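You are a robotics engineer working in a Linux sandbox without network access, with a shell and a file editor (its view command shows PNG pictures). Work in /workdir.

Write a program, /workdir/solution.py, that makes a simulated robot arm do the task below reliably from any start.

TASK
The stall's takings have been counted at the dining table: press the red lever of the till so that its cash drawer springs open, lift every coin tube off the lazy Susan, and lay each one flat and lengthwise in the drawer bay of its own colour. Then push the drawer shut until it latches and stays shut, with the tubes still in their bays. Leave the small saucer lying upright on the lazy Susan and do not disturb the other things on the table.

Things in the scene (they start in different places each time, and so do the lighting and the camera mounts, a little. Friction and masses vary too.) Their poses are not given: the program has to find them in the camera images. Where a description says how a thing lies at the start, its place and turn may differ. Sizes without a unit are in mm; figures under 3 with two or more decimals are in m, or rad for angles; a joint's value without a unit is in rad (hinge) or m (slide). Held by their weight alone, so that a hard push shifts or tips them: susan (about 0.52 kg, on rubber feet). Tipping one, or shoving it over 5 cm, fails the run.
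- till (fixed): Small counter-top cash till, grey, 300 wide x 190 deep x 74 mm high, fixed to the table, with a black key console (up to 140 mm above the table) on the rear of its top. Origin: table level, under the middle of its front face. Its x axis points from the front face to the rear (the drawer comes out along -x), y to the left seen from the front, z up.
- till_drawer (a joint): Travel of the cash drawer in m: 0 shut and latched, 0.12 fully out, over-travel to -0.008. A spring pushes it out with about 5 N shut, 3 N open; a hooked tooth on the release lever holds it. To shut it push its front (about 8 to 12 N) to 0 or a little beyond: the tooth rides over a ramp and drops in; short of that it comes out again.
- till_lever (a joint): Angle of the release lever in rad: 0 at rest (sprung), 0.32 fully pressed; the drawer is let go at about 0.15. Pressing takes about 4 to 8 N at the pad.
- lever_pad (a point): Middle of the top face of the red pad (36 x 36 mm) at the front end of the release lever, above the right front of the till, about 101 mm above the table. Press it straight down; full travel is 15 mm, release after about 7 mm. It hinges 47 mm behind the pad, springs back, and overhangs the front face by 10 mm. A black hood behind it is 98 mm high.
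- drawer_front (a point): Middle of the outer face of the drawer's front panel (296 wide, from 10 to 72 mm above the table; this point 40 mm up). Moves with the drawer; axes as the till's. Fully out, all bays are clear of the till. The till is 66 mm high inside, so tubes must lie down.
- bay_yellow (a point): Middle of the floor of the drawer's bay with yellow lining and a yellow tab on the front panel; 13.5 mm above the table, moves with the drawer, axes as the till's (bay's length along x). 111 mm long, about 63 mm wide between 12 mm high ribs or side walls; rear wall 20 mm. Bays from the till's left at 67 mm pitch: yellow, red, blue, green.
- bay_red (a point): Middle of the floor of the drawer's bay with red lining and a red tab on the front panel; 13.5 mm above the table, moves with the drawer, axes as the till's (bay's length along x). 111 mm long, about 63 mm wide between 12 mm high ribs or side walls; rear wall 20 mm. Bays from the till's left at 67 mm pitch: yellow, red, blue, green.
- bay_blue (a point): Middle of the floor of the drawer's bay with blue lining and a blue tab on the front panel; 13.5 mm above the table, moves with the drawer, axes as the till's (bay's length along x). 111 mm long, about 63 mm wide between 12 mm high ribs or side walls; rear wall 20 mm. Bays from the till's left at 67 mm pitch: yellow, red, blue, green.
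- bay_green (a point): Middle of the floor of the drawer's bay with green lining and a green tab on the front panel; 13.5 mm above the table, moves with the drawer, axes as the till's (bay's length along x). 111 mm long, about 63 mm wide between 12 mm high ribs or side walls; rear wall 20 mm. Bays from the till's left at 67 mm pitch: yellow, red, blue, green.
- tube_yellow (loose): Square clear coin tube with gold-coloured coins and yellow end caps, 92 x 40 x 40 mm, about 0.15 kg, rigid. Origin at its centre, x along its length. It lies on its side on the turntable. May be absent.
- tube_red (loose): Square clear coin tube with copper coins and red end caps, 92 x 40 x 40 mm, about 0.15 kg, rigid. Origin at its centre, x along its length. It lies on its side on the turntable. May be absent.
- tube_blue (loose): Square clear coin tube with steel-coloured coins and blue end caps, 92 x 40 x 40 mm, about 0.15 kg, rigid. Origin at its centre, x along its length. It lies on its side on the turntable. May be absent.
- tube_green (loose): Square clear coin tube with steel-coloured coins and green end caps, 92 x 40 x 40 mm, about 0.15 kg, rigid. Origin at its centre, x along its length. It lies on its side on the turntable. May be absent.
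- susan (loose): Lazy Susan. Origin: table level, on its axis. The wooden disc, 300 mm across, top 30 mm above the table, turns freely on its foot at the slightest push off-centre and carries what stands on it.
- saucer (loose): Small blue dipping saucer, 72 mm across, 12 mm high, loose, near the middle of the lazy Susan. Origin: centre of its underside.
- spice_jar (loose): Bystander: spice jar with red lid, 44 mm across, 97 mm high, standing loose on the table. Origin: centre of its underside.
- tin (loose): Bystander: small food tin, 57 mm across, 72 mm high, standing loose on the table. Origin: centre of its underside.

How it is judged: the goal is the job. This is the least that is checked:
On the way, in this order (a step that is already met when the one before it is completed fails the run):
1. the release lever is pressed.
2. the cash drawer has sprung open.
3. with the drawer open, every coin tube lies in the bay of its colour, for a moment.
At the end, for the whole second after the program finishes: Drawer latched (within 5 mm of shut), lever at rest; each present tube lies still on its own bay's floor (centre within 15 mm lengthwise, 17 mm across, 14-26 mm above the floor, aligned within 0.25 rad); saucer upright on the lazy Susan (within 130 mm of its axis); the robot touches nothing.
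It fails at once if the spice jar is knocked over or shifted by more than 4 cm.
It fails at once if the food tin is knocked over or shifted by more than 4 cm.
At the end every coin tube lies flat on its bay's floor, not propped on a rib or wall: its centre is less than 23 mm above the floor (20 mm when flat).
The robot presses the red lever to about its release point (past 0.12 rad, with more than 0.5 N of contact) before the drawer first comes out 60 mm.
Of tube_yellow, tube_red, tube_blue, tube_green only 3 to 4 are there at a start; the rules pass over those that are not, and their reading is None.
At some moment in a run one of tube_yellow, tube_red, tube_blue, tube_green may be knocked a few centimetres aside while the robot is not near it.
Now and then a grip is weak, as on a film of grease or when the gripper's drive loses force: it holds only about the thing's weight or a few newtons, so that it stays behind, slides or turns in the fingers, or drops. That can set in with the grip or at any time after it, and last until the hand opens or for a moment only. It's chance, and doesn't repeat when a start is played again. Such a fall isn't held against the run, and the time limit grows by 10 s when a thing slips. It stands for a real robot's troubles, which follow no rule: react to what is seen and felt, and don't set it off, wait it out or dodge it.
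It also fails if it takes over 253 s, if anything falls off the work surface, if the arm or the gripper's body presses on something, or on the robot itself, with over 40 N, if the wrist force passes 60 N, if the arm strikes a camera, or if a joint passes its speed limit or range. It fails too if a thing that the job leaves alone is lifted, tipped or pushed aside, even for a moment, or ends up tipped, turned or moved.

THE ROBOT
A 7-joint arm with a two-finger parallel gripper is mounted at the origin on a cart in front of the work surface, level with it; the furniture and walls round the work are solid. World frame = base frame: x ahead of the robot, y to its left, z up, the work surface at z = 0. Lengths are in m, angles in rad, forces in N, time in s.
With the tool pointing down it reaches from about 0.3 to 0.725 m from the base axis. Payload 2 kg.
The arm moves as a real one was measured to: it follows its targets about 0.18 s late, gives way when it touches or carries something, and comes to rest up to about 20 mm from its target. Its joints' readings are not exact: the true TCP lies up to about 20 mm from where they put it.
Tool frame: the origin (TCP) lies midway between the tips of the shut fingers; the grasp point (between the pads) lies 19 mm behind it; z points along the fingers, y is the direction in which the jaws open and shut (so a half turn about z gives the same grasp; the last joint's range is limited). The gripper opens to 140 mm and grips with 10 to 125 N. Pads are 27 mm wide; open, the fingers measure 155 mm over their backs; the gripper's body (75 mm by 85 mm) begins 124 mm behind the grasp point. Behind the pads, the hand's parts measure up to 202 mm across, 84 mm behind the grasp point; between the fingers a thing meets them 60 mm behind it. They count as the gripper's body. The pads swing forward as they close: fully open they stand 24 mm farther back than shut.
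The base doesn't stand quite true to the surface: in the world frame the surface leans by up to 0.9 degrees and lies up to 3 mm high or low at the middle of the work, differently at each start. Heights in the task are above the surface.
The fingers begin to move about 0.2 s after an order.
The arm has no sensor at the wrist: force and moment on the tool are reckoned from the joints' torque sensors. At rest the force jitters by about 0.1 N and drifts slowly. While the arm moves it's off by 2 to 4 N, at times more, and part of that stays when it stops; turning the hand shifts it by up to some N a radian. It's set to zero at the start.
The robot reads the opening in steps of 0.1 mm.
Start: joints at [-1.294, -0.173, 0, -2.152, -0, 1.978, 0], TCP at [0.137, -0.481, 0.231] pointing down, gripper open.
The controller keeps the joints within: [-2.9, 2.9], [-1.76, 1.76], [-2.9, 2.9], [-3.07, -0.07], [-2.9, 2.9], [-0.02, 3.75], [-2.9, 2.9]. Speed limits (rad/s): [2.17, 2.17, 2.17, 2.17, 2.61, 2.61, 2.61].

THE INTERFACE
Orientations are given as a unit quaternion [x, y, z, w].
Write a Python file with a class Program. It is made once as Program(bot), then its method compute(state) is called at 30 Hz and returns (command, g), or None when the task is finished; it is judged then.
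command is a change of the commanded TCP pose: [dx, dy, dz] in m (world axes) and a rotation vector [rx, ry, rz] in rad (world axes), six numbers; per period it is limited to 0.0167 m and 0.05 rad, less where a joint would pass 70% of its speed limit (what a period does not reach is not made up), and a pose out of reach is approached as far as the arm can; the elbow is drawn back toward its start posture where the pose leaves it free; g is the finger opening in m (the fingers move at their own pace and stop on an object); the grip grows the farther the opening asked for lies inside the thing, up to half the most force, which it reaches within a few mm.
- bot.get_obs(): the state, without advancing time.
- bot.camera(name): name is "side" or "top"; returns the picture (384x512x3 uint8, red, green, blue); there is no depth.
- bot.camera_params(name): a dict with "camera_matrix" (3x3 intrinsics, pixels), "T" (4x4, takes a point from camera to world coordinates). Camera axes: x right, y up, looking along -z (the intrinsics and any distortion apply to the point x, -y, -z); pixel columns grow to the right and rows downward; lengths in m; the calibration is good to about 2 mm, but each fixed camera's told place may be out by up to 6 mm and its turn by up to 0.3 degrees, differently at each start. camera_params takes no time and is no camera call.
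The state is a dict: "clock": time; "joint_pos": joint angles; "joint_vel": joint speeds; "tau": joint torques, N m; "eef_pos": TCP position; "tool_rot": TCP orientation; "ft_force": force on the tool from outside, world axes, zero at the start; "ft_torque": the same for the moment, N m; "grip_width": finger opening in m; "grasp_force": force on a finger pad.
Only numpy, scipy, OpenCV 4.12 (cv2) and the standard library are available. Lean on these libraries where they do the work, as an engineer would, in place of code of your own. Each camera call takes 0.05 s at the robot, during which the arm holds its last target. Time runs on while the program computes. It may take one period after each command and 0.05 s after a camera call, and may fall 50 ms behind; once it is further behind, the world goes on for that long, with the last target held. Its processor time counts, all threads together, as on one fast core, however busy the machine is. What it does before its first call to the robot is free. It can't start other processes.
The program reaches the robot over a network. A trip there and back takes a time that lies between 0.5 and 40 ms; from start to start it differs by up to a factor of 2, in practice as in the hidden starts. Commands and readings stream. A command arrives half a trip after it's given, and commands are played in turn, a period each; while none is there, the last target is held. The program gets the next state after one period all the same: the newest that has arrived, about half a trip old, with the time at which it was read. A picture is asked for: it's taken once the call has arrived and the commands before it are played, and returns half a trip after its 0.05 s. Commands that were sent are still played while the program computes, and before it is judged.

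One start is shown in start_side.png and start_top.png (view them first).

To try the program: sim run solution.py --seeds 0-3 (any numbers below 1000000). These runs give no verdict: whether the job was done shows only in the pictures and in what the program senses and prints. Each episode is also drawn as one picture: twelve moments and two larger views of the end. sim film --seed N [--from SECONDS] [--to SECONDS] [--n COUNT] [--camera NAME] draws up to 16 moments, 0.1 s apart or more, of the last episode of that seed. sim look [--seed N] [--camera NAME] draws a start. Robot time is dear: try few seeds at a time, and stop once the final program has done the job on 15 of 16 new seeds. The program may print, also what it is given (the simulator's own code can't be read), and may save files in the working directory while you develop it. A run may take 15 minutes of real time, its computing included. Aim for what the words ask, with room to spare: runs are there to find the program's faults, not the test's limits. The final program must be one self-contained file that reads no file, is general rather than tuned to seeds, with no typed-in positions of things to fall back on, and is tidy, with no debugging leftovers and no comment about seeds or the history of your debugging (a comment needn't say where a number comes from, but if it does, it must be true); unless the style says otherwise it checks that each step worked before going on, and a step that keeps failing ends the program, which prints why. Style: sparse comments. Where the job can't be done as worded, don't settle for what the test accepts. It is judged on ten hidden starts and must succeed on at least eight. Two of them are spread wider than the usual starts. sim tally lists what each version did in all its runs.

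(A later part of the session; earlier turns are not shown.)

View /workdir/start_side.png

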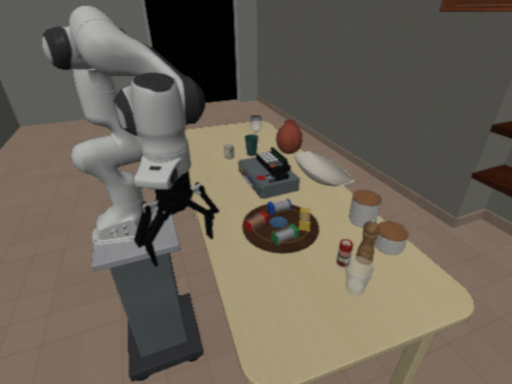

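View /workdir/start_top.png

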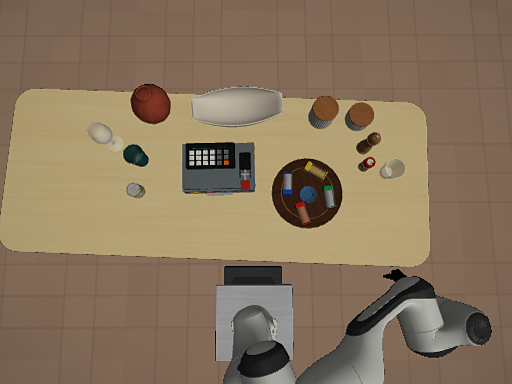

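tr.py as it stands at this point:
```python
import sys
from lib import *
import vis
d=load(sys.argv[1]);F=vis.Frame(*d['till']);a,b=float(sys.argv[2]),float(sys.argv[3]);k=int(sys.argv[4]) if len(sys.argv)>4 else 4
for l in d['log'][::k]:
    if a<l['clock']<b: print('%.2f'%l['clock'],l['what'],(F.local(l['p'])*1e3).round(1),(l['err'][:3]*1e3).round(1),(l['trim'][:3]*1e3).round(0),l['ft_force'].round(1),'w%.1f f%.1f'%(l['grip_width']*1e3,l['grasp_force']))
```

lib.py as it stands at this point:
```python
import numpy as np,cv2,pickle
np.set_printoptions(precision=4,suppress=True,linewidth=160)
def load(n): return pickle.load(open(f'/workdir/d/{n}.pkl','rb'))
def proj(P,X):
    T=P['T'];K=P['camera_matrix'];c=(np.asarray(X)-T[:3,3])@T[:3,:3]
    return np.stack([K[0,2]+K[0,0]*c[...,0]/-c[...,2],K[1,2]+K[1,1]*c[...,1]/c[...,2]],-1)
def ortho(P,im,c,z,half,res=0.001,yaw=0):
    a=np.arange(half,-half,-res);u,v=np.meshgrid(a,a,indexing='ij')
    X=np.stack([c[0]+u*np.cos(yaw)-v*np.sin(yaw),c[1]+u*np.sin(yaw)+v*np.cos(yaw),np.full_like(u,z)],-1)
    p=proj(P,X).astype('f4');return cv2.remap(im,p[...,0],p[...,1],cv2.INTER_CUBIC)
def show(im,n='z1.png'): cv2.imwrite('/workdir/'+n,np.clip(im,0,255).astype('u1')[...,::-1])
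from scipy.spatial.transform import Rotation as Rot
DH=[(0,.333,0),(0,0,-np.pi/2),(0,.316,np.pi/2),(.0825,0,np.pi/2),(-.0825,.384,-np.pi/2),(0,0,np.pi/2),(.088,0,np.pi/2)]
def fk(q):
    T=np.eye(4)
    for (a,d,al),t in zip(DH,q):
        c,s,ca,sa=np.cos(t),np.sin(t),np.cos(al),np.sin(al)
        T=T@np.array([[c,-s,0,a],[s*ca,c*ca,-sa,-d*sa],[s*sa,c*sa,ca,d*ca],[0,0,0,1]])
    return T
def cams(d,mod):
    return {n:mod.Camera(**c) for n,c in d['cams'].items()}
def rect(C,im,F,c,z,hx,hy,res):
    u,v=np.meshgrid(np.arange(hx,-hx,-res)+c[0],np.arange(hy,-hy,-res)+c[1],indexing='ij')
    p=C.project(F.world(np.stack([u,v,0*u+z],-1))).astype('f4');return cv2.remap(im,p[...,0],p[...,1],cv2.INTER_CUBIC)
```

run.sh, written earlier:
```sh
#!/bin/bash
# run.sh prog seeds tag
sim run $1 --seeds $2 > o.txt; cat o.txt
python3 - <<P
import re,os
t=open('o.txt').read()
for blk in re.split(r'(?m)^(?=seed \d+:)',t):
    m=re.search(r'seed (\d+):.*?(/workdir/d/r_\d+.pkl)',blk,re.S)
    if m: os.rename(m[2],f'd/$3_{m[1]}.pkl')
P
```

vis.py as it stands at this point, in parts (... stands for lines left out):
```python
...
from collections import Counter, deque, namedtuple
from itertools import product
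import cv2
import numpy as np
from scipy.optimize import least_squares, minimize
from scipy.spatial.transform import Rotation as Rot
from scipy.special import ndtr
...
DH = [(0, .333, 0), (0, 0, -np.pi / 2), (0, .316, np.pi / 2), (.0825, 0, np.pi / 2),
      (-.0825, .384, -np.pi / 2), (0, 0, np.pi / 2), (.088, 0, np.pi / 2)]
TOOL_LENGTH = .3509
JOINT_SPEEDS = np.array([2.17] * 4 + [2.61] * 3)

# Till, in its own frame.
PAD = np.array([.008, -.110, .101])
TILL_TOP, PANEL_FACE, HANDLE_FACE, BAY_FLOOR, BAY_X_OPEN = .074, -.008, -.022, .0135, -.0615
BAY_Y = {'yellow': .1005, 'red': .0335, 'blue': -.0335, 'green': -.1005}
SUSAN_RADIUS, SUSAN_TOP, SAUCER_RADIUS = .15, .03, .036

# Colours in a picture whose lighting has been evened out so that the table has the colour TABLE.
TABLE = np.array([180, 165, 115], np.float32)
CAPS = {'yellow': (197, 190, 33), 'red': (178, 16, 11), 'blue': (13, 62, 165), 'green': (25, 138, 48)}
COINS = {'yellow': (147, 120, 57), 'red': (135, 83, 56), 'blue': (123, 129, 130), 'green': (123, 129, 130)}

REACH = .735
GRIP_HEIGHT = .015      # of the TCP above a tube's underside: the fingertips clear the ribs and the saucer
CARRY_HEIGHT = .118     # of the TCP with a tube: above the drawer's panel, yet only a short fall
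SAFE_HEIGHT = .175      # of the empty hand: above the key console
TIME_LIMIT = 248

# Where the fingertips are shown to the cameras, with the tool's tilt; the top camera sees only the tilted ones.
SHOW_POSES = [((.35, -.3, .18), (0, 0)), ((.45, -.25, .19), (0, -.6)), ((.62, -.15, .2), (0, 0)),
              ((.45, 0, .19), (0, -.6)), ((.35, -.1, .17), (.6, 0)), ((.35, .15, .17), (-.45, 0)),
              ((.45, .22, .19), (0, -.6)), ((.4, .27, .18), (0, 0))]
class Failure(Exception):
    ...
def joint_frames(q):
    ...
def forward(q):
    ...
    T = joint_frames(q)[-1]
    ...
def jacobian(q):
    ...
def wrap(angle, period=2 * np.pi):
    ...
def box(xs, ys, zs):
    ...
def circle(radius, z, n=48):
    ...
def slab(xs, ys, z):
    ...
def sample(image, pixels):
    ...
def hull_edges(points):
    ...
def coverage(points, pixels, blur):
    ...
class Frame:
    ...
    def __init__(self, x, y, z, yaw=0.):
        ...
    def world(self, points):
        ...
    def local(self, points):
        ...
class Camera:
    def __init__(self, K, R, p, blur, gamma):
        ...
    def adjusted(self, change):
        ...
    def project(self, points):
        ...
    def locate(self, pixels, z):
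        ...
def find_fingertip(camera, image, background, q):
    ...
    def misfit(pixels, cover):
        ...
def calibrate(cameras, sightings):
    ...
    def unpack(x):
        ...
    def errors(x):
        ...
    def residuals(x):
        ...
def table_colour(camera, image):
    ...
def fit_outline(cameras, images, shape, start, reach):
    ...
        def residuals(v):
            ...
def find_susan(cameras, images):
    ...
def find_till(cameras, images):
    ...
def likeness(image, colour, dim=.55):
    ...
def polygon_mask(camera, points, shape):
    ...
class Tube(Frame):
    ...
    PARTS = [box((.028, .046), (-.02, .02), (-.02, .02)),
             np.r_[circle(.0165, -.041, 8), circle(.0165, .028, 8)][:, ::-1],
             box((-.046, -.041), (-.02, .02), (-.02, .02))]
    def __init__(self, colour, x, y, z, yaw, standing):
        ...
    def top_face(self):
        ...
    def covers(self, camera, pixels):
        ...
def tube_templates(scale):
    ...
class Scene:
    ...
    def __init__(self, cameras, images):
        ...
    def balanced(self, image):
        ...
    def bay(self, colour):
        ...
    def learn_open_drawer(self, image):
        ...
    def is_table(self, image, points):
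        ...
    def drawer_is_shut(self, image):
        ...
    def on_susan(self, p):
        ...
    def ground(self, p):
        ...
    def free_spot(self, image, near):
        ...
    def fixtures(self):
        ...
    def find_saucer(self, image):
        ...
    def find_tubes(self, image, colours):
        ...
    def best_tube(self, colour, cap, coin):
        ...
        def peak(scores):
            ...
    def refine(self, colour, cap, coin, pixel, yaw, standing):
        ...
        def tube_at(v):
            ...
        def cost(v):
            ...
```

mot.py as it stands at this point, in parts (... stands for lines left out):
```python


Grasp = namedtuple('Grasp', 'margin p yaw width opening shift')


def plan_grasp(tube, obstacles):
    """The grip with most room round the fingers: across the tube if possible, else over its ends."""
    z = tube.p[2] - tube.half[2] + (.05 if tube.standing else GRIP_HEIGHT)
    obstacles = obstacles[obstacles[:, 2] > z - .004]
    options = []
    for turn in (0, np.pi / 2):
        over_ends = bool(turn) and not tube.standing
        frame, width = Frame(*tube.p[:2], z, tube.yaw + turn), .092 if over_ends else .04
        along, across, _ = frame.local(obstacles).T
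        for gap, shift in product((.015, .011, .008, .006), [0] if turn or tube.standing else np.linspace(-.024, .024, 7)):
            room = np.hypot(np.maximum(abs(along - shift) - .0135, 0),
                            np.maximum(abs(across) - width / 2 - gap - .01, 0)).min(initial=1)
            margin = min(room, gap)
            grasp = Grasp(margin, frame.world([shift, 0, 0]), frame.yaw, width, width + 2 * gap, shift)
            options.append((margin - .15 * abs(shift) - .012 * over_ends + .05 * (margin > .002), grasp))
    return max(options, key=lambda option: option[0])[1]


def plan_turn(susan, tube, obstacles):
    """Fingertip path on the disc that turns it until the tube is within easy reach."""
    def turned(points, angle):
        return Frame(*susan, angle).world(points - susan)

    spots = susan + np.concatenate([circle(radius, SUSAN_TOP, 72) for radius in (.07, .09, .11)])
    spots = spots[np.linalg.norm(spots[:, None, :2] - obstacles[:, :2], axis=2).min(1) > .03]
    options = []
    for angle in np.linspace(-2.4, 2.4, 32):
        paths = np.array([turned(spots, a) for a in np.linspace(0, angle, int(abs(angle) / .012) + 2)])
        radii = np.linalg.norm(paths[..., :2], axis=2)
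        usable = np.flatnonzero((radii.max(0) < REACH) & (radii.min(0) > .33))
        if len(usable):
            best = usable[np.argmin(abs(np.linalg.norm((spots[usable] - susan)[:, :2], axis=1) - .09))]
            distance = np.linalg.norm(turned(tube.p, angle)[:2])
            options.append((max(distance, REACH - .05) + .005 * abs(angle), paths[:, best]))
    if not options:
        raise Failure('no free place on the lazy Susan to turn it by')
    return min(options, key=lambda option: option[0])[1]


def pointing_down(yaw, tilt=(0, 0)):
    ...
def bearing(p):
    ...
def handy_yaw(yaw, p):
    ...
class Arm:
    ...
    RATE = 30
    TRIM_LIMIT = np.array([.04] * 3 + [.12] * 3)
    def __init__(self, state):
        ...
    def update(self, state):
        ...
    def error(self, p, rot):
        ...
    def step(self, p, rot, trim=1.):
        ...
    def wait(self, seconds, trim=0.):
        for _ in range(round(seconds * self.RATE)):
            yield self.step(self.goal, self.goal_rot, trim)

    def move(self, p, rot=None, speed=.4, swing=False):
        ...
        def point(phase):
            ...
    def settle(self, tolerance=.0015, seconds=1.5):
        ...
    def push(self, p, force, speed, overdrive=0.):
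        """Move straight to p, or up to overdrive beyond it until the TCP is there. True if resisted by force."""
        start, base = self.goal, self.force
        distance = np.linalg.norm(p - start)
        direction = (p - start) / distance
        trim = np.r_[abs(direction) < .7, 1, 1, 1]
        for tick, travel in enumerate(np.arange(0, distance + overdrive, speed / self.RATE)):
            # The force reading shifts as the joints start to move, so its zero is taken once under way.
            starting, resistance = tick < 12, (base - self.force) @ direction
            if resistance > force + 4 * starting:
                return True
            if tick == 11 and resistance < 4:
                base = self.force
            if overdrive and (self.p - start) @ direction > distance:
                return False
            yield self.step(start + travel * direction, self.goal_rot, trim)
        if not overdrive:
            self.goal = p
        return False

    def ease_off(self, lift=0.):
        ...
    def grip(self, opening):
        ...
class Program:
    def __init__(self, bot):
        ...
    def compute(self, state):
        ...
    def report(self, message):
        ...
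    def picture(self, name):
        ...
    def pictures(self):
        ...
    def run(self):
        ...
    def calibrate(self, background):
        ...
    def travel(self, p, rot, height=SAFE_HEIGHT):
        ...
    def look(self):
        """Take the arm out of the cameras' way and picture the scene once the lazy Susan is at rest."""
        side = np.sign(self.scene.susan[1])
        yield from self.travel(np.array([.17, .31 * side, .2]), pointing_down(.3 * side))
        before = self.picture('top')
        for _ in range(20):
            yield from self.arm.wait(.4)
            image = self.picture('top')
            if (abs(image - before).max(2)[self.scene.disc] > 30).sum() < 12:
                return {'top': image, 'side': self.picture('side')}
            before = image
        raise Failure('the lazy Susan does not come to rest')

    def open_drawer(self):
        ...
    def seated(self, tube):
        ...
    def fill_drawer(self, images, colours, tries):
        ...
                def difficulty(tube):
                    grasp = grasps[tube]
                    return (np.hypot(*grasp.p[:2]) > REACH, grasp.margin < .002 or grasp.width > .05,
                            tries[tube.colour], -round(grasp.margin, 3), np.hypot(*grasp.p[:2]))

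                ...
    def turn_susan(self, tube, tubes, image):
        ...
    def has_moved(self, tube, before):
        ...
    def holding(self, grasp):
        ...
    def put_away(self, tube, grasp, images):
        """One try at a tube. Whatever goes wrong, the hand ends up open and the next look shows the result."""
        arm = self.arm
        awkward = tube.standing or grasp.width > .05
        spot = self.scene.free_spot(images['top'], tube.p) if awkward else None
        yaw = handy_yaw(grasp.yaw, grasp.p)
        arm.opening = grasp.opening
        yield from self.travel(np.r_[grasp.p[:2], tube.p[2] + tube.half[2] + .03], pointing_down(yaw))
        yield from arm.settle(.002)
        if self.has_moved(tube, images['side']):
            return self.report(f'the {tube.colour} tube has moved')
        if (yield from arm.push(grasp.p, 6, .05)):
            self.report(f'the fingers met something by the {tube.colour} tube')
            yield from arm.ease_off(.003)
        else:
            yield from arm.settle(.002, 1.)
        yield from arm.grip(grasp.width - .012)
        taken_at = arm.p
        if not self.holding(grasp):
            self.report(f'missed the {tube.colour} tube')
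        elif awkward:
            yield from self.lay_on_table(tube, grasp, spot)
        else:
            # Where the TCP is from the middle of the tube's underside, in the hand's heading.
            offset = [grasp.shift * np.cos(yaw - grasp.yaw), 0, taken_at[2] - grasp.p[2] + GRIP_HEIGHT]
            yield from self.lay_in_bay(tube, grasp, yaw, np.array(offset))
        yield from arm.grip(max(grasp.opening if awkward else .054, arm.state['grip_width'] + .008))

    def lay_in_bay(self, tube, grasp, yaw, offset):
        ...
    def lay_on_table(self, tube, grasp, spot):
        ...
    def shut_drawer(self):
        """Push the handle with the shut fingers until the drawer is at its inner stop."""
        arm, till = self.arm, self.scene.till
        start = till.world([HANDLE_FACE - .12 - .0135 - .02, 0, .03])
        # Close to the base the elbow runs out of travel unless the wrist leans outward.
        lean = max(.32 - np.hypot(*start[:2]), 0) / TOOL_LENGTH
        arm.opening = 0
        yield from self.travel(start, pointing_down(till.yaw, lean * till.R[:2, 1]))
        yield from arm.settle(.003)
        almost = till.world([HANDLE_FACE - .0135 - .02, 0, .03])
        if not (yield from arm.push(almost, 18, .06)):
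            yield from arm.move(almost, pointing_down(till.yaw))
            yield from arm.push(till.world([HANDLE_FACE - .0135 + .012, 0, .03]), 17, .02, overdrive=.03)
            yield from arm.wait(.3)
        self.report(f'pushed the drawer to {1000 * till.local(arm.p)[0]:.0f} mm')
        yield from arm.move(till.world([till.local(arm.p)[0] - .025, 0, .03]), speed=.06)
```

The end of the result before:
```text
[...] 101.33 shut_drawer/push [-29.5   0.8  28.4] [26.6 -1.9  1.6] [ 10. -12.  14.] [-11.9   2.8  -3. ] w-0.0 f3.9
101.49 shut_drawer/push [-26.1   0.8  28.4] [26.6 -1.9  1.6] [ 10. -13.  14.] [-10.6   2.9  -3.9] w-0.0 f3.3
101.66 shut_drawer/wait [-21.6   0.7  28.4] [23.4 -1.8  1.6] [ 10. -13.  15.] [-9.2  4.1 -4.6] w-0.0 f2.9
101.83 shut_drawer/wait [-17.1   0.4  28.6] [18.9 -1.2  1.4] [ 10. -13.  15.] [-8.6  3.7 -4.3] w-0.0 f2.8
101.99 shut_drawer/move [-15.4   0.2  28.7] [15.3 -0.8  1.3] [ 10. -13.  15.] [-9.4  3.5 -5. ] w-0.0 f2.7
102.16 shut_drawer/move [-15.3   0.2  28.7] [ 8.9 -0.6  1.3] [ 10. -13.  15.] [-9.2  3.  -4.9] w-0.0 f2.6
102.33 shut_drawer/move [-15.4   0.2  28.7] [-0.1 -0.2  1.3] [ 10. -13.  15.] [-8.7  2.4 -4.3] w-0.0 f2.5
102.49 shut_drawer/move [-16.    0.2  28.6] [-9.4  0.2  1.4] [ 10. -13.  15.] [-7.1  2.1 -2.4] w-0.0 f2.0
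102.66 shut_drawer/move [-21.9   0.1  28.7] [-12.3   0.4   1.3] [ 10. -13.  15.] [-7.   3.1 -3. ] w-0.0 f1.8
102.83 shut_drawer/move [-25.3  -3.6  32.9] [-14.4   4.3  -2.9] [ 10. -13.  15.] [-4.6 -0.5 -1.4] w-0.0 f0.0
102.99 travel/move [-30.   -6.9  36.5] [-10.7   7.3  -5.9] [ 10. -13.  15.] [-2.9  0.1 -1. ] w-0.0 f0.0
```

```bash
cd /workdir; python3 tr.py a_5 44.5 50.5 4; sim film --seed 5 --from 43 --to 54 --n 12 --camera side; python3 - <<'E'
from lib import *
import vis
for s in(5,6):
    d=load(f'a_{s}');print([(round(x['t'],1),x['n'][0]) for x in d['shots']]);print(d['susan'],d['till'])
E
```

```text
44.52 put_away/settle [  1.9 485.8 108.6] [ 4.9  5.8 -0.9] [13. -6.  7.] [-0.6 -2.4  0.2] w70.0 f0.0
44.65 put_away/settle [  3.6 487.2 106.9] [3.2 4.5 0.9] [15. -4.  7.] [-0.3 -2.1  0.5] w70.0 f0.0
44.78 put_away/settle [  5.1 489.1 107.4] [1.5 2.7 0.3] [15. -3.  7.] [-0.  -3.3 -0.5] w70.0 f0.0
44.92 put_away/settle [  6.  490.6 107.8] [ 0.5  1.3 -0.1] [16. -2.  7.] [-0.4 -2.9 -0.7] w70.0 f0.0
45.12 put_away/push [  6.8 491.4 108.1] [-0.3  0.5 -3.6] [16. -2.  7.] [-0.9 -2.3 -0.3] w70.0 f0.0
45.25 put_away/push [  7.1 491.4 108.1] [ -0.7   0.5 -10.3] [15. -2.  7.] [-0.8 -2.2 -0.2] w70.0 f0.0
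45.38 put_away/push [  7.9 491.7 106.4] [ -1.5   0.3 -15.3] [15. -2.  7.] [-1.  -2.5  0.1] w70.0 f0.0
45.52 put_away/push [  7.9 491.7 100.8] [ -1.5   0.3 -16.4] [15. -2.  7.] [-0.8 -2.3  0.5] w70.0 f0.0
45.65 put_away/push [  7.3 491.5  93.3] [ -0.8   0.4 -15.6] [14. -2.  7.] [-0.7 -2.  -0.4] w70.0 f0.0
45.78 put_away/push [  6.8 491.4  85.9] [ -0.3   0.5 -14.8] [14. -1.  7.] [ 1.2 -3.3 -0. ] w70.0 f0.0
45.92 put_away/push [  6.5 491.6  79.1] [ -0.1   0.3 -14.6] [14. -1.  7.] [-0.1 -2.3  1.4] w70.0 f0.0
46.05 put_away/push [  6.4 491.8  72.5] [  0.    0.1 -14.8] [14. -1.  7.] [-1.5 -2.8  0.6] w70.0 f0.0
46.18 put_away/settle [  6.2 491.9  66. ] [  0.1  -0.1 -13.2] [14. -1.  6.] [-0.2 -1.8  1.8] w70.0 f0.0
46.32 put_away/settle [  6.1 492.1  59.4] [ 0.3 -0.2 -6.6] [14. -1.  5.] [-0.2 -2.4  1.6] w70.0 f0.0
46.45 put_away/settle [  5.8 492.   54.2] [ 0.6 -0.1 -1.5] [14. -1.  4.] [ 0.8 -3.5 -0.3] w70.0 f0.0
46.58 grip/wait [  5.9 492.1  51.9] [ 0.4 -0.2  0.9] [14. -1.  4.] [ 0.6 -3.  -0.3] w70.0 f0.0
46.72 grip/wait [  6.1 492.1  51.4] [ 0.2 -0.3  1.3] [14. -1.  4.] [-0.1 -3.2 -0.2] w70.0 f0.0
46.85 grip/wait [  6.3 492.2  51.5] [ 0.1 -0.3  1.3] [14. -1.  4.] [ 0.1 -3.  -0.3] w51.8 f0.0
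46.98 grip/wait [  7.  492.6  52. ] [-0.6 -0.7  0.8] [14. -1.  4.] [ 0.5 -2.1  0.4] w37.5 f63.0
47.12 lay_in_bay/move [  7.  492.7  51.9] [-0.6 -0.7  2.8] [14. -1.  4.] [ 0.4 -2.6  1.6] w37.5 f63.1
47.25 lay_in_bay/move [  7.  492.7  51.9] [-0.6 -0.7 15.5] [14. -1.  4.] [ 0.3 -2.4  1.8] w37.5 f63.1
47.38 lay_in_bay/move [  7.2 492.8  52.4] [-0.8 -0.9 34.1] [14. -1.  4.] [ 0.4 -2.2 -2.5] w37.5 f63.0
47.52 lay_in_bay/move [  9.5 494.   57.2] [-3.3 -1.9 47.9] [14. -1.  4.] [ 0.5 -0.7 -2.8] w37.5 f62.9
47.65 lay_in_bay/move [ 11.9 495.   71.8] [-5.7 -2.6 45. ] [14. -1.  4.] [ 0.4 -1.1 -0.8] w37.5 f62.9
47.78 lay_in_bay/move [ 13.5 495.5  91.6] [-7.9 -4.7 26.4] [14. -1.  4.] [ 1.4 -0.7 -0.5] w37.5 f62.9
47.92 lay_in_bay/move [ 14.1 495.5 105.7] [-12.7 -17.3  12.3] [14. -1.  4.] [-1.  -1.5 -1.2] w37.5 f62.9
48.05 lay_in_bay/move [ 14.4 492.8 109.9] [-20.3 -37.3   8.1] [14. -1.  4.] [-0.6 -0.4 -1. ] w37.5 f62.9
48.18 lay_in_bay/move [ 13.  481.2 107.8] [-27.9 -56.   10.2] [14. -1.  4.] [-1.  -0.2 -2.5] w37.5 f62.9
48.32 lay_in_bay/move [  8.1 457.1 104.8] [-32.7 -67.5  13.2] [14. -1.  4.] [-0.7 -0.5 -0.2] w37.5 f62.9
48.45 lay_in_bay/move [  1.5 423.3 104.6] [-35.9 -72.   13.4] [14. -1.  4.] [ 0.8 -0.7 -1.2] w37.5 f62.9
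48.58 lay_in_bay/move [ -6.9 384.6 106.4] [-36.9 -71.6  11.6] [14. -1.  4.] [-1.1 -0.5 -0.6] w37.5 f62.9
48.72 lay_in_bay/move [-16.4 343.9 108.4] [-35.6 -66.5   9.6] [14. -1.  4.] [ 0.1 -1.7 -0.9] w37.5 f63.0
48.85 lay_in_bay/move [-26.6 304.5 109.8] [-32.2 -57.5   8.2] [14. -1.  4.] [-0.8 -2.4 -2. ] w37.5 f63.0
48.98 lay_in_bay/move [-36.3 269.8 110.5] [-26.9 -45.3   7.5] [14. -1.  4.] [-0.9 -1.8 -1.7] w37.5 f63.0
49.12 lay_in_bay/move [-44.5 242.2 110.9] [-20.1 -29.7   7.1] [14. -1.  4.] [-0.9 -4.1 -2.4] w37.5 f63.0
49.25 lay_in_bay/move [-50.6 224.  111.3] [-13.3 -17.5   6.7] [14. -1.  4.] [-0.5 -2.6 -1.9] w37.5 f63.0
49.38 lay_in_bay/move [-54.1 216.5 111.7] [-11.6 -38.9   6.3] [14. -1.  4.] [-1.2 -2.8 -1.2] w37.5 f62.9
49.52 lay_in_bay/move [-54.8 207.5 111.8] [-13.3 -69.    6.2] [14. -1.  4.] [-1.2 -1.1 -2. ] w37.5 f62.9
49.65 lay_in_bay/move [-55.7 180.2 110.6] [-12.6 -72.5   7.4] [14. -1.  4.] [-1.4  0.5 -1.5] w37.5 f62.9
49.78 lay_in_bay/settle [-59.  142.3 109.8] [ -6.9 -41.4   8.2] [14. -1.  4.] [-1.6 -3.7  0.2] w37.5 f62.9
49.92 lay_in_bay/settle [-61.2 114.9 111.3] [ -2.4 -14.2   6.7] [13. -4.  6.] [-1.2 -3.7 -0.1] w37.5 f62.9
50.05 lay_in_bay/settle [-61.4 107.5 112.6] [-1.7 -6.9  5.4] [13. -7.  8.] [-1.2 -4.1 -0.9] w37.5 f62.9
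50.18 lay_in_bay/settle [-59.8 108.7 113.9] [-3.3 -7.9  4.1] [12. -9. 10.] [-1.1 -3.5 -0.9] w37.5 f62.9
50.32 lay_in_bay/settle [-58.  109.3 115.7] [-5.2 -8.4  2.3] [ 10. -12.  11.] [-1.3 -3.1 -0.3] w37.5 f62.9
50.45 lay_in_bay/settle [-57.1 107.4 117.2] [-6.  -6.5  0.8] [  8. -14.  11.] [ 0.4 -1.3 -0.9] w37.5 f62.9
picture: /workdir/pics/part_0_5.png
[(0.0, 't'), (0.0, 's'), (2.1, 's'), (3.4, 's'), (3.4, 't'), (5.2, 's'), (7.3, 's'), (7.3, 't'), (9.3, 's'), (9.3, 't'), (11.4, 's'), (11.4, 't'), (12.9, 's'), (12.9, 't'), (14.2, 's'), (25.1, 't'), (25.6, 't'), (25.6, 's'), (29.4, 's'), (41.4, 't'), (41.8, 't'), (41.8, 's'), (45.0, 's'), (57.1, 't'), (57.6, 't'), (57.6, 's'), (62.2, 's'), (67.6, 't'), (68.0, 't'), (68.0, 's'), (72.6, 's'), (85.6, 't'), (86.1, 't'), (86.1, 's'), (90.3, 's'), (104.4, 't'), (104.8, 't'), (104.8, 's'), (119.2, 't'), (119.7, 't'), (119.7, 's')]
[0.5482 0.2377 0.0027] (np.float64(0.421061225154272), np.float64(-0.2355216162724575), np.float64(-0.005105949089412684), np.float64(-0.07973627806854307))
[(0.0, 't'), (0.0, 's'), (2.1, 's'), (3.4, 's'), (3.4, 't'), (5.3, 's'), (7.9, 's'), (7.9, 't'), (9.7, 's'), (9.7, 't'), (11.6, 's'), (11.6, 't'), (13.2, 's'), (13.2, 't'), (14.5, 's'), (23.5, 't'), (24.0, 't'), (24.0, 's'), (27.8, 's'), (39.4, 't'), (39.9, 't'), (39.9, 's'), (43.7, 's'), (55.8, 't'), (56.3, 't'), (56.3, 's'), (60.5, 's'), (74.3, 't'), (74.7, 't'), (74.7, 's'), (79.3, 's'), (91.6, 't'), (92.0, 't'), (92.0, 's'), (105.9, 't'), (106.3, 't'), (106.3, 's')]
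[ 0.5112 -0.3053  0.0021] (np.float64(0.537108895654248), np.float64(0.13021979763640604), np.float64(0.004339790526484366), np.float64(-0.0436587098344765))
```

```bash
cd /workdir; sim film --seed 5 --from 42 --to 57 --n 16 --camera top; python3 - <<'E'
from lib import *
import vis
d=load('a_5');C=cams(d,vis);u,v=C['side'].project(d['susan']+[0,0,.04]).astype(int)
o=[cv2.resize(x['im'][v-40:v+25,u-45:u+45],None,fx=6,fy=6,interpolation=cv2.INTER_CUBIC) for x in d['shots'] if x['n']=='side' and 40<x['t']<58]
show(np.hstack(o))
E
```

View /workdir/z1.png

View /workdir/pics/part_0_5.png

```text
picture: /workdir/pics/part_1_5.png
```

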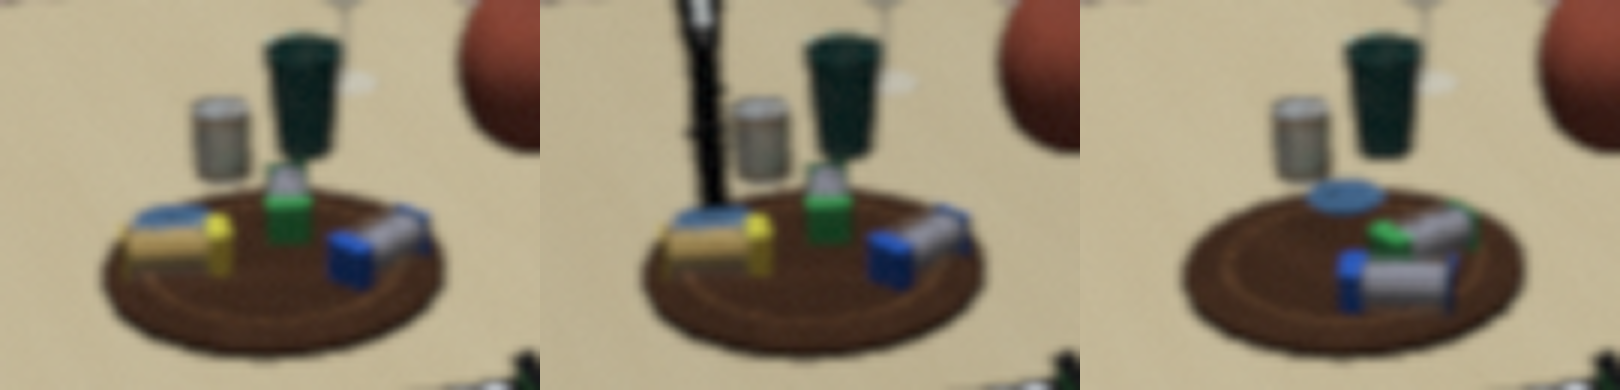

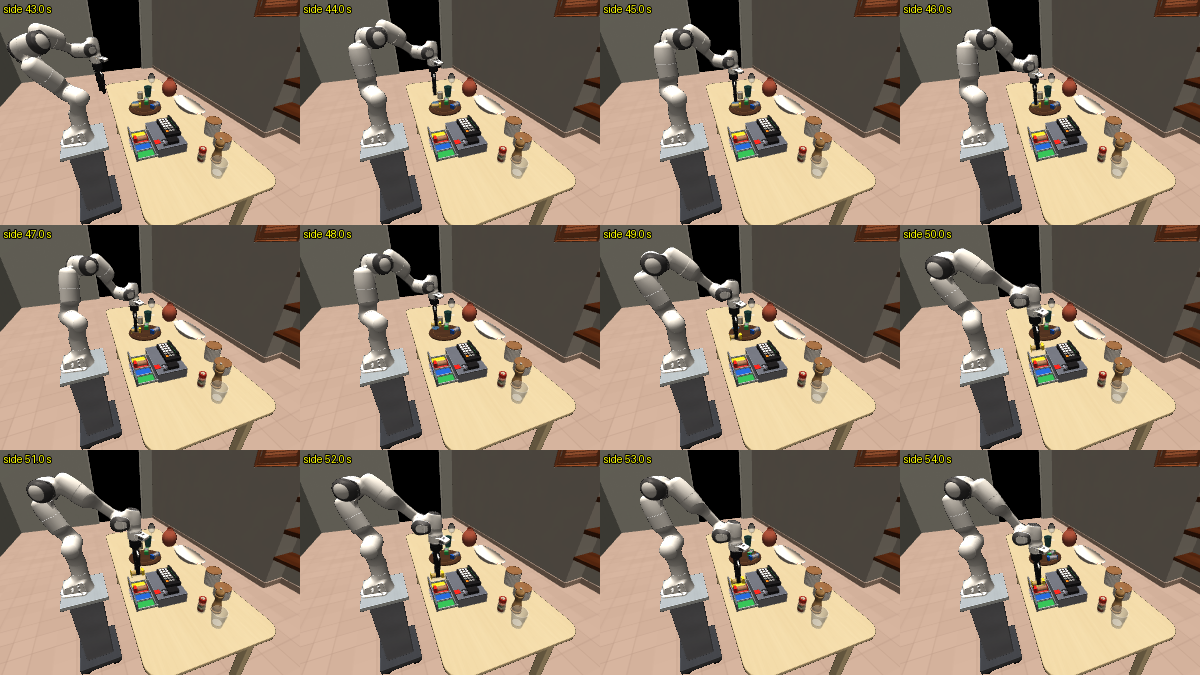

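```bash
cd /workdir; python3 - <<'E'
t=open('vis.py').read()
t=t.replace("""TILL_TOP, PANEL_FACE, HANDLE_FACE, BAY_FLOOR, BAY_X_OPEN = .074, -.008, -.022, .0135, -.0615
""","""TILL_TOP, PANEL_FACE, BAY_FLOOR, BAY_X_OPEN, DRAWER_TRAVEL = .074, -.008, .0135, -.0615, .12
TCP_AT_LATCH = -.0235   # x of the TCP when the fingers have pushed the drawer just shut
""")
open('vis.py','w').write(t)
t=open('mot.py').read()
def R(a,b):
    global t
    assert a in t,a
    t=t.replace(a,b)
R("till.world([HANDLE_FACE - .12 - .0135 - .02, 0, .03])","till.world([TCP_AT_LATCH - DRAWER_TRAVEL - .028, 0, .03])")
R("till.world([HANDLE_FACE - .0135 - .02, 0, .03])","till.world([TCP_AT_LATCH - .015, 0, .03])")
R("till.world([HANDLE_FACE - .0135 + .012, 0, .03]), 17,","till.world([TCP_AT_LATCH + .007, 0, .03]), 17,")
R("till.local(arm.p)[0] - .025, 0, .03]), speed=.06)","till.local(arm.p)[0] - .035, 0, .03]), speed=.06)\n        yield from arm.wait(.3)")
R("self.goal_rot, trim)\n        if not overdrive","self.goal_rot, trim * (resistance < 3))\n        if not overdrive")
R("tube.half[2] + .03]","tube.half[2] + .045]")
R("arm.push(grasp.p, 6, .05)","arm.push(grasp.p, 6, .04)")
R("""        for _ in range(20):
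            yield from self.arm.wait(.4)
            image = self.picture('top')
            if (abs(image - before).max(2)[self.scene.disc] > 30).sum() < 12:
                return {'top': image, 'side': self.picture('side')}
            before = image
        raise Failure('the lazy Susan does not come to rest')
""","""        for _ in range(16):
            yield from self.arm.wait(.6)
            image = self.picture('top')
            if (abs(image - before).max(2)[self.scene.disc] > 25).sum() < 10:
                break
            before = image
        else:
            self.report('the lazy Susan is still turning')
        return {'top': image, 'side': self.picture('side')}
""")
open('mot.py','w').write(t)
E
cat > inj.py <<'E'


_P2 = Program
class Program(_P2):
    plan = PLAN
    def lay_in_bay(s, tube, grasp, yaw, offset):
        arm, till = s.arm, s.scene.till
        k = s.plan.pop(0) if s.plan else None
        if k is None:
            yield from super().lay_in_bay(tube, grasp, yaw, offset); return
        print('  INJECT', k, tube.colour)
        if k[0] == 'off':
            yield from super().lay_in_bay(tube, grasp, yaw, offset + [k[1], k[2], 0]); return
        yield from arm.move([*arm.goal[:2], .18])
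        if k[0] == 'drop':
            p = till.world([k[1], k[2] * (np.sign(till.local(s.scene.susan)[1]) if abs(k[2]) > .15 else 1), k[4]])
            yield from arm.move([*p[:2], .18], pointing_down(handy_yaw(till.yaw + k[3], p)))
            yield from arm.move(p); yield from arm.settle(.003)
        if k[0] == 'stand':
            p = s.scene.free_spot(s.bg, np.array([.4, 0, 0]))
            yield from arm.move([*p[:2], .18], pointing_down(np.pi / 2))
            yield from arm.move(p + [0, 0, .1], Rot.from_rotvec([1.3, 0, 0]) * arm.goal_rot, speed=.1); yield from arm.settle(.003)
            yield from arm.push(p + [0, 0, .03], 3, .03); yield from arm.ease_off(); yield from arm.grip(.08); yield from arm.wait(.5)
    def put_away(s, tube, grasp, images):
        s.bg = images['top']; print('   grasp', tube.colour, 'margin %.3f open %.3f shift %.3f' % (grasp.margin, grasp.opening, grasp.shift))
        yield from super().put_away(tube, grasp, images)
E
mk(){ (cat vis.py mot.py hook.py; echo "PLAN=$2"; echo "$3"; cat inj.py) > $1; }
mk i1.py "[('drop',-.06,.24,.5,.118),None,('off',.0,.022),None,('off',.022,0),None,('drop',-.06,.0,.4,.118)]" ""
mk i2.py "[('stand',),None,('drop',.03,.0,1.4,.125)]" "REACH=.64"
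./run.sh i1.py 2 i1; ./run.sh i2.py 0 i2
```

```text
seed 2: ran (159.32 s, 6.77 s of it while the program computed)
  peaks (forces smoothed over 0.04 s; joint_speed as a share of its limit): {'wrist_N': 18.4, 'joint_speed': 0.62}
  printed:
          y [  82.1 -597.3] -1.14 s123 c0.40| r [ 205.2 -392.6] -0.38 s123 c0.30| b [ 199.8 -444.8] 0.67 s135 c0.35| g [  68.4 -267.9] 1.22 s147 c0.45|
     13.8 s: tubes to put away: yellow, red, blue, green
          y [  83.1 -597.3] -1.14 s124 c0.42| r [ 206.2 -392.8] -0.38 s125 c0.32| b [ 201.  -444.8] 0.67 s136 c0.36| g [  69.4 -267.9] 1.22 s148 c0.45|
       grasp green margin 0.015 open 0.070 shift 0.000
      INJECT ('drop', -0.06, 0.24, 0.5, 0.118) green
          y [  82.7 -597.2] -1.14 s124 c0.42| r [ 206.3 -393.1] -0.38 s123 c0.30| b [ 200.7 -445. ] 0.67 s137 c0.38| g [  25.8 -132.5] 0.49 s140 c0.50|
       grasp yellow margin 0.015 open 0.070 shift 0.000
     48.7 s: yellow tube set down +2 mm from the height expected
          y [0.6 2.4] -0.02 s108 c0.41| r [ 204.  -390.7] -0.33 s125 c0.31| b [ 202.6 -442.8] 0.68 s139 c0.39| g [  -6.1 -100.5] 0.49 s140 c0.50|
       grasp red margin 0.015 open 0.070 shift 0.000
      INJECT ('off', 0.0, 0.022) red
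     66.3 s: red tube set down +25 mm from the height expected
          y [2.5 4.9] -0.04 s104 c0.34| r [ 2. 17.] 0.01 s118 c0.38| b [ 201.6 -444. ] 0.67 s139 c0.39| g [  -6.4 -100.4] 0.48 s140 c0.50|
       grasp blue margin 0.015 open 0.070 shift 0.000
     84.5 s: blue tube set down -1 mm from the height expected
          y [2. 5.] -0.02 s104 c0.35| r [ 1.9 17.2] 0.01 s118 c0.38| b [0.7 1.8] 0.00 s119 c0.24| g [  -6.1 -100.5] 0.49 s140 c0.50|
       grasp green margin 0.015 open 0.070 shift 0.000
      INJECT ('off', 0.022, 0) green
     99.0 s: green tube set down +54 mm from the height expected
          y [2.5 4.8] -0.03 s104 c0.35| r [ 2. 17.] 0.02 s119 c0.39| b [0.6 1.9] 0.01 s119 c0.24| g [ 6.  -1.5] -0.12 s121 c0.20|
       grasp red margin 0.000 open 0.070 shift 0.000
    109.2 s: the fingers met something by the red tube
    110.0 s: missed the red tube
          y [7.1 8.9] -0.02 s114 c0.50| r [ 4.  21.4] -0.01 s108 c0.28| b [0.5 1.8] 0.00 s119 c0.24| g [ 5.9 -1.4] -0.12 s122 c0.21|
       grasp red margin 0.000 open 0.070 shift 0.000
    120.7 s: the fingers met something by the red tube
    121.5 s: missed the red tube
          y [6.8 9.5] -0.03 s113 c0.48| r [ 6.  21.5] -0.01 s107 c0.25| b [0.2 1.9] 0.00 s120 c0.26| g [ 4.9 -1.4] -0.12 s122 c0.21|
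       grasp yellow margin 0.000 open 0.070 shift 0.000
    138.3 s: yellow tube set down -0 mm from the height expected
          y [0.9 2.1] -0.01 s107 c0.39| r [6.4 8.5] 0.04 s126 c0.44| b [-0.   1.8] -0.00 s120 c0.24| g [ 4.9 -1.4] -0.12 s122 c0.22|
    152.6 s: pushed the drawer to -14 mm
    Done: the tubes were seen in their bays and the drawer is shut.
    /workdir/d/r_1799215206611534.pkl
seed 2 drawn, picture: /workdir/pics/film_30_2.png
1 run
seed 0: ran (158.68 s, 5.05 s of it while the program computed)
  peaks (forces smoothed over 0.04 s; joint_speed as a share of its limit): {'wrist_N': 15.95, 'joint_speed': 0.62}
  printed:
          y [ 238.3 -391.7] 0.98 s122 c0.49| r [ 233.6 -449.2] -0.46 s134 c0.39| b [ 366.9 -245.2] 0.50 s132 c0.27|
     13.4 s: tubes to put away: yellow, red, blue
          y [ 238.3 -391.7] 0.98 s123 c0.50| r [ 233.5 -449.2] -0.46 s135 c0.39| b [ 367.  -245.3] 0.50 s133 c0.28|
       grasp red margin 0.015 open 0.070 shift 0.000
      INJECT ('stand',) red
          y [ 237.6 -392.5] 1.00 s126 c0.54| rUP [  58.6 -346.7] 0.14 s83 c0.75| b [ 366.1 -244.3] 0.52 s134 c0.29|
       grasp yellow margin 0.015 open 0.070 shift 0.000
     48.2 s: the yellow tube has moved
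          y [ 214.3 -560.3] -0.84 s131 c0.53| rUP [  58.6 -346.6] 0.15 s83 c0.75| b [ 256.8 -235.4] -1.31 s146 c0.47|
       grasp blue margin 0.015 open 0.070 shift 0.000
     65.1 s: blue tube set down -3 mm from the height expected
          y [ 211.9 -558.6] -0.87 s130 c0.54| rUP [  58.6 -346.6] 0.14 s83 c0.75| b [0.3 1.7] 0.04 s132 c0.28|
       grasp red margin 0.015 open 0.070 shift 0.000
     76.2 s: moving the red tube to a free spot
          y [ 211.9 -558.6] -0.87 s130 c0.54| r [  60.1 -441.8] -1.39 s135 c0.44| b [0.3 1.7] 0.04 s132 c0.27|
       grasp yellow margin 0.015 open 0.070 shift 0.000
      INJECT ('drop', 0.03, 0.0, 1.4, 0.125) yellow
          y [ 81.3 -97.3] 1.12 s137 c0.49| r [  60.2 -441.8] -1.40 s135 c0.44| b [0.1 1.6] 0.05 s131 c0.27|
       grasp red margin 0.015 open 0.070 shift 0.000
    117.8 s: red tube set down +1 mm from the height expected
          y [ 81.4 -97.4] 1.13 s138 c0.50| r [1.9 2.9] -0.01 s116 c0.21| b [0.3 1.7] 0.04 s132 c0.27|
       grasp yellow margin 0.015 open 0.070 shift 0.008
    136.3 s: yellow tube set down +1 mm from the height expected
          y [-1.7  2.4] 0.00 s110 c0.32| r [1.8 3. ] -0.02 s116 c0.21| b [0.3 1.7] 0.04 s132 c0.28|
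    151.5 s: pushed the drawer to -12 mm
    Done: the tubes were seen in their bays and the drawer is shut.
    /workdir/d/r_1799215341322475.pkl
seed 0 drawn, picture: /workdir/pics/film_31_0.png
1 run
```

```bash
cd /workdir; python3 - <<'E'
t=open('mot.py').read()
a=t.index("def plan_grasp");b=t.index("def plan_turn")
t=t[:a]+'''def plan_grasp(tube, obstacles):
    """The grip with most room round the fingers: across the tube if possible, else over its ends."""
    z = tube.p[2] - tube.half[2] + (.05 if tube.standing else GRIP_HEIGHT)
    obstacles = obstacles[obstacles[:, 2] > z - .004]
    options = []
    for turn in (0, np.pi / 2):
        over_ends = bool(turn) and not tube.standing
        frame, width = Frame(*tube.p[:2], z, tube.yaw + turn), .092 if over_ends else .04
        along, across, _ = frame.local(obstacles).T
        for shift in [0] if turn or tube.standing else np.linspace(-.024, .024, 7):
            # Each finger goes down the middle of the lane beside the tube.
            abreast = across[abs(along - shift) < .0135 + .004]
            lanes = np.array([(side * abreast[side * abreast > 0]).min(initial=1) - width / 2 for side in (1, -1)])
            play = np.minimum((lanes - FINGER_THICKNESS) / 2, .015)
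            left, right = np.clip(play, .002, max(play.min(), .002) + .006)
            grasp = Grasp(play.min(), frame.world([shift, (left - right) / 2, 0]), frame.yaw, width,
                          width + left + right, shift)
            options.append((grasp.margin - .15 * abs(shift) - .014 * over_ends + .05 * (grasp.margin > .001), grasp))
    return max(options, key=lambda option: option[0])[1]


'''+t[b:]
t=t.replace("grasp.margin < .002 or","grasp.margin < .001 or")
open('mot.py','w').write(t)
t=open('vis.py').read()
t=t.replace("REACH = .735\n","REACH, FINGER_THICKNESS = .735, .008\n")
open('vis.py','w').write(t)
E
cat > mk.sh <<'E'
(cat vis.py mot.py hook.py; echo "PLAN=$2"; echo "$3"; cat inj.py) > $1
E
bash mk.sh i1.py "[None,None,('off',.0,.02),None,('drop',-.06,.0,.4,.118)]" ""
bash mk.sh i2.py "[]" "REACH=.665"
./run.sh i1.py 3 i1; ./run.sh i2.py 13 i2
```

```text
seed 3: ran (116.76 s, 3.91 s of it while the program computed)
  peaks (forces smoothed over 0.04 s; joint_speed as a share of its limit): {'wrist_N': 18.39, 'joint_speed': 0.59}
  printed:
          y [-15.1 270.5] 1.17 s114 c0.40| r [190.  304.8] -1.47 s121 c0.33| b [ 39. 292.] -0.52 s138 c0.36| g [110.  521.7] 0.32 s134 c0.32|
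     14.0 s: tubes to put away: yellow, red, blue, green
          y [-14.7 270.5] 1.17 s115 c0.41| r [190.7 304.7] -1.47 s122 c0.35| b [ 39.5 291.7] -0.51 s138 c0.36| g [110.6 521.7] 0.32 s134 c0.32|
       grasp yellow margin 0.015 open 0.070 shift 0.000
     38.5 s: yellow tube set down -1 mm from the height expected
          y [-0.6  0.9] -0.05 s116 c0.41| r [162.4 379.8] -0.70 s121 c0.32| b [107.7 285.5] 0.24 s134 c0.34| g [ 70.3 653.2] 0.06 s131 c0.30|
       grasp blue margin 0.015 open 0.070 shift 0.000
     57.1 s: blue tube set down -3 mm from the height expected
          y [-0.5  0.8] -0.05 s116 c0.41| r [160.9 381.4] -0.68 s119 c0.32| b [-1.6  0.9] 0.00 s127 c0.26| g [ 70.4 653.4] 0.06 s131 c0.30|
       grasp green margin 0.015 open 0.070 shift 0.000
      INJECT ('off', 0.0, 0.02) green
     77.0 s: green tube set down +8 mm from the height expected
          y [-0.6  0.8] -0.05 s115 c0.40| r [160.9 381.4] -0.68 s119 c0.32| b [-1.9  8.9] -0.00 s126 c0.25| g [1.4 8.9] -0.03 s132 c0.33|
       grasp red margin 0.015 open 0.070 shift 0.000
     95.7 s: red tube set down -4 mm from the height expected
          y [-0.7  0.7] -0.05 s116 c0.41| r [-0.3 -0.7] 0.00 s116 c0.26| b [-1.9  8.8] -0.00 s125 c0.24| g [1.6 8.7] -0.03 s133 c0.34|
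    109.8 s: pushed the drawer to -14 mm
    Done: the tubes were seen in their bays and the drawer is shut.
    /workdir/d/r_1799215475298395.pkl
seed 3 drawn, picture: /workdir/pics/film_32_3.png
1 run
seed 13: ran (148.05 s, 4.47 s of it while the program computed)
  peaks (forces smoothed over 0.04 s; joint_speed as a share of its limit): {'wrist_N': 18.84, 'joint_speed': 0.63}
  printed:
          y [ 129.3 -477.7] 1.31 s115 c0.48| r [ 222.3 -507.1] -0.54 s131 c0.33| g [ 247.7 -189.4] 1.37 s135 c0.39|
     14.0 s: tubes to put away: yellow, red, green
          y [ 130.4 -477.8] 1.31 s117 c0.49| r [ 223.5 -507.1] -0.54 s132 c0.33| g [ 248.8 -189.4] 1.37 s135 c0.39|
       grasp yellow margin 0.015 open 0.070 shift 0.000
     38.6 s: yellow tube set down -2 mm from the height expected
          y [0.2 1. ] 0.03 s111 c0.39| r [ 223.7 -507.3] -0.54 s134 c0.34| g [ 248.5 -189.2] 1.38 s136 c0.40|
     43.5 s: turning the lazy Susan to reach the green tube
          y [ 2.1 13.1] -0.01 s121 c0.57| r [ 322.6 -453. ] 0.66 s126 c0.27| g [ 157.2 -230. ] -0.56 s137 c0.34|
       grasp yellow margin 0.015 open 0.070 shift 0.000
     70.9 s: yellow tube set down +0 mm from the height expected
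          y [0.1 2. ] 0.03 s110 c0.39| r [ 322.8 -453.1] 0.66 s126 c0.27| g [ 157.1 -230. ] -0.56 s137 c0.34|
       grasp green margin 0.015 open 0.070 shift 0.000
     89.5 s: green tube set down -3 mm from the height expected
          y [0.  1.9] 0.03 s110 c0.39| r [ 322. -454.] 0.63 s126 c0.26| g [-0.5  1.5] 0.01 s133 c0.29|
     93.7 s: turning the lazy Susan to reach the red tube
          y [0.1 2. ] 0.03 s110 c0.38| r [ 177.1 -489.4] -1.09 s136 c0.33| g [-0.5  1.5] 0.01 s133 c0.30|
       grasp red margin 0.015 open 0.070 shift 0.000
    126.6 s: red tube set down -2 mm from the height expected
          y [0.  1.8] 0.03 s111 c0.40| r [-0.7  1.3] 0.04 s127 c0.32| g [-0.5  1.5] 0.01 s133 c0.29|
    140.9 s: pushed the drawer to -14 mm
    Done: the tubes were seen in their bays and the drawer is shut.
    /workdir/d/r_1799215658844966.pkl
seed 13 drawn, picture: /workdir/pics/film_33_13.png
1 run
```

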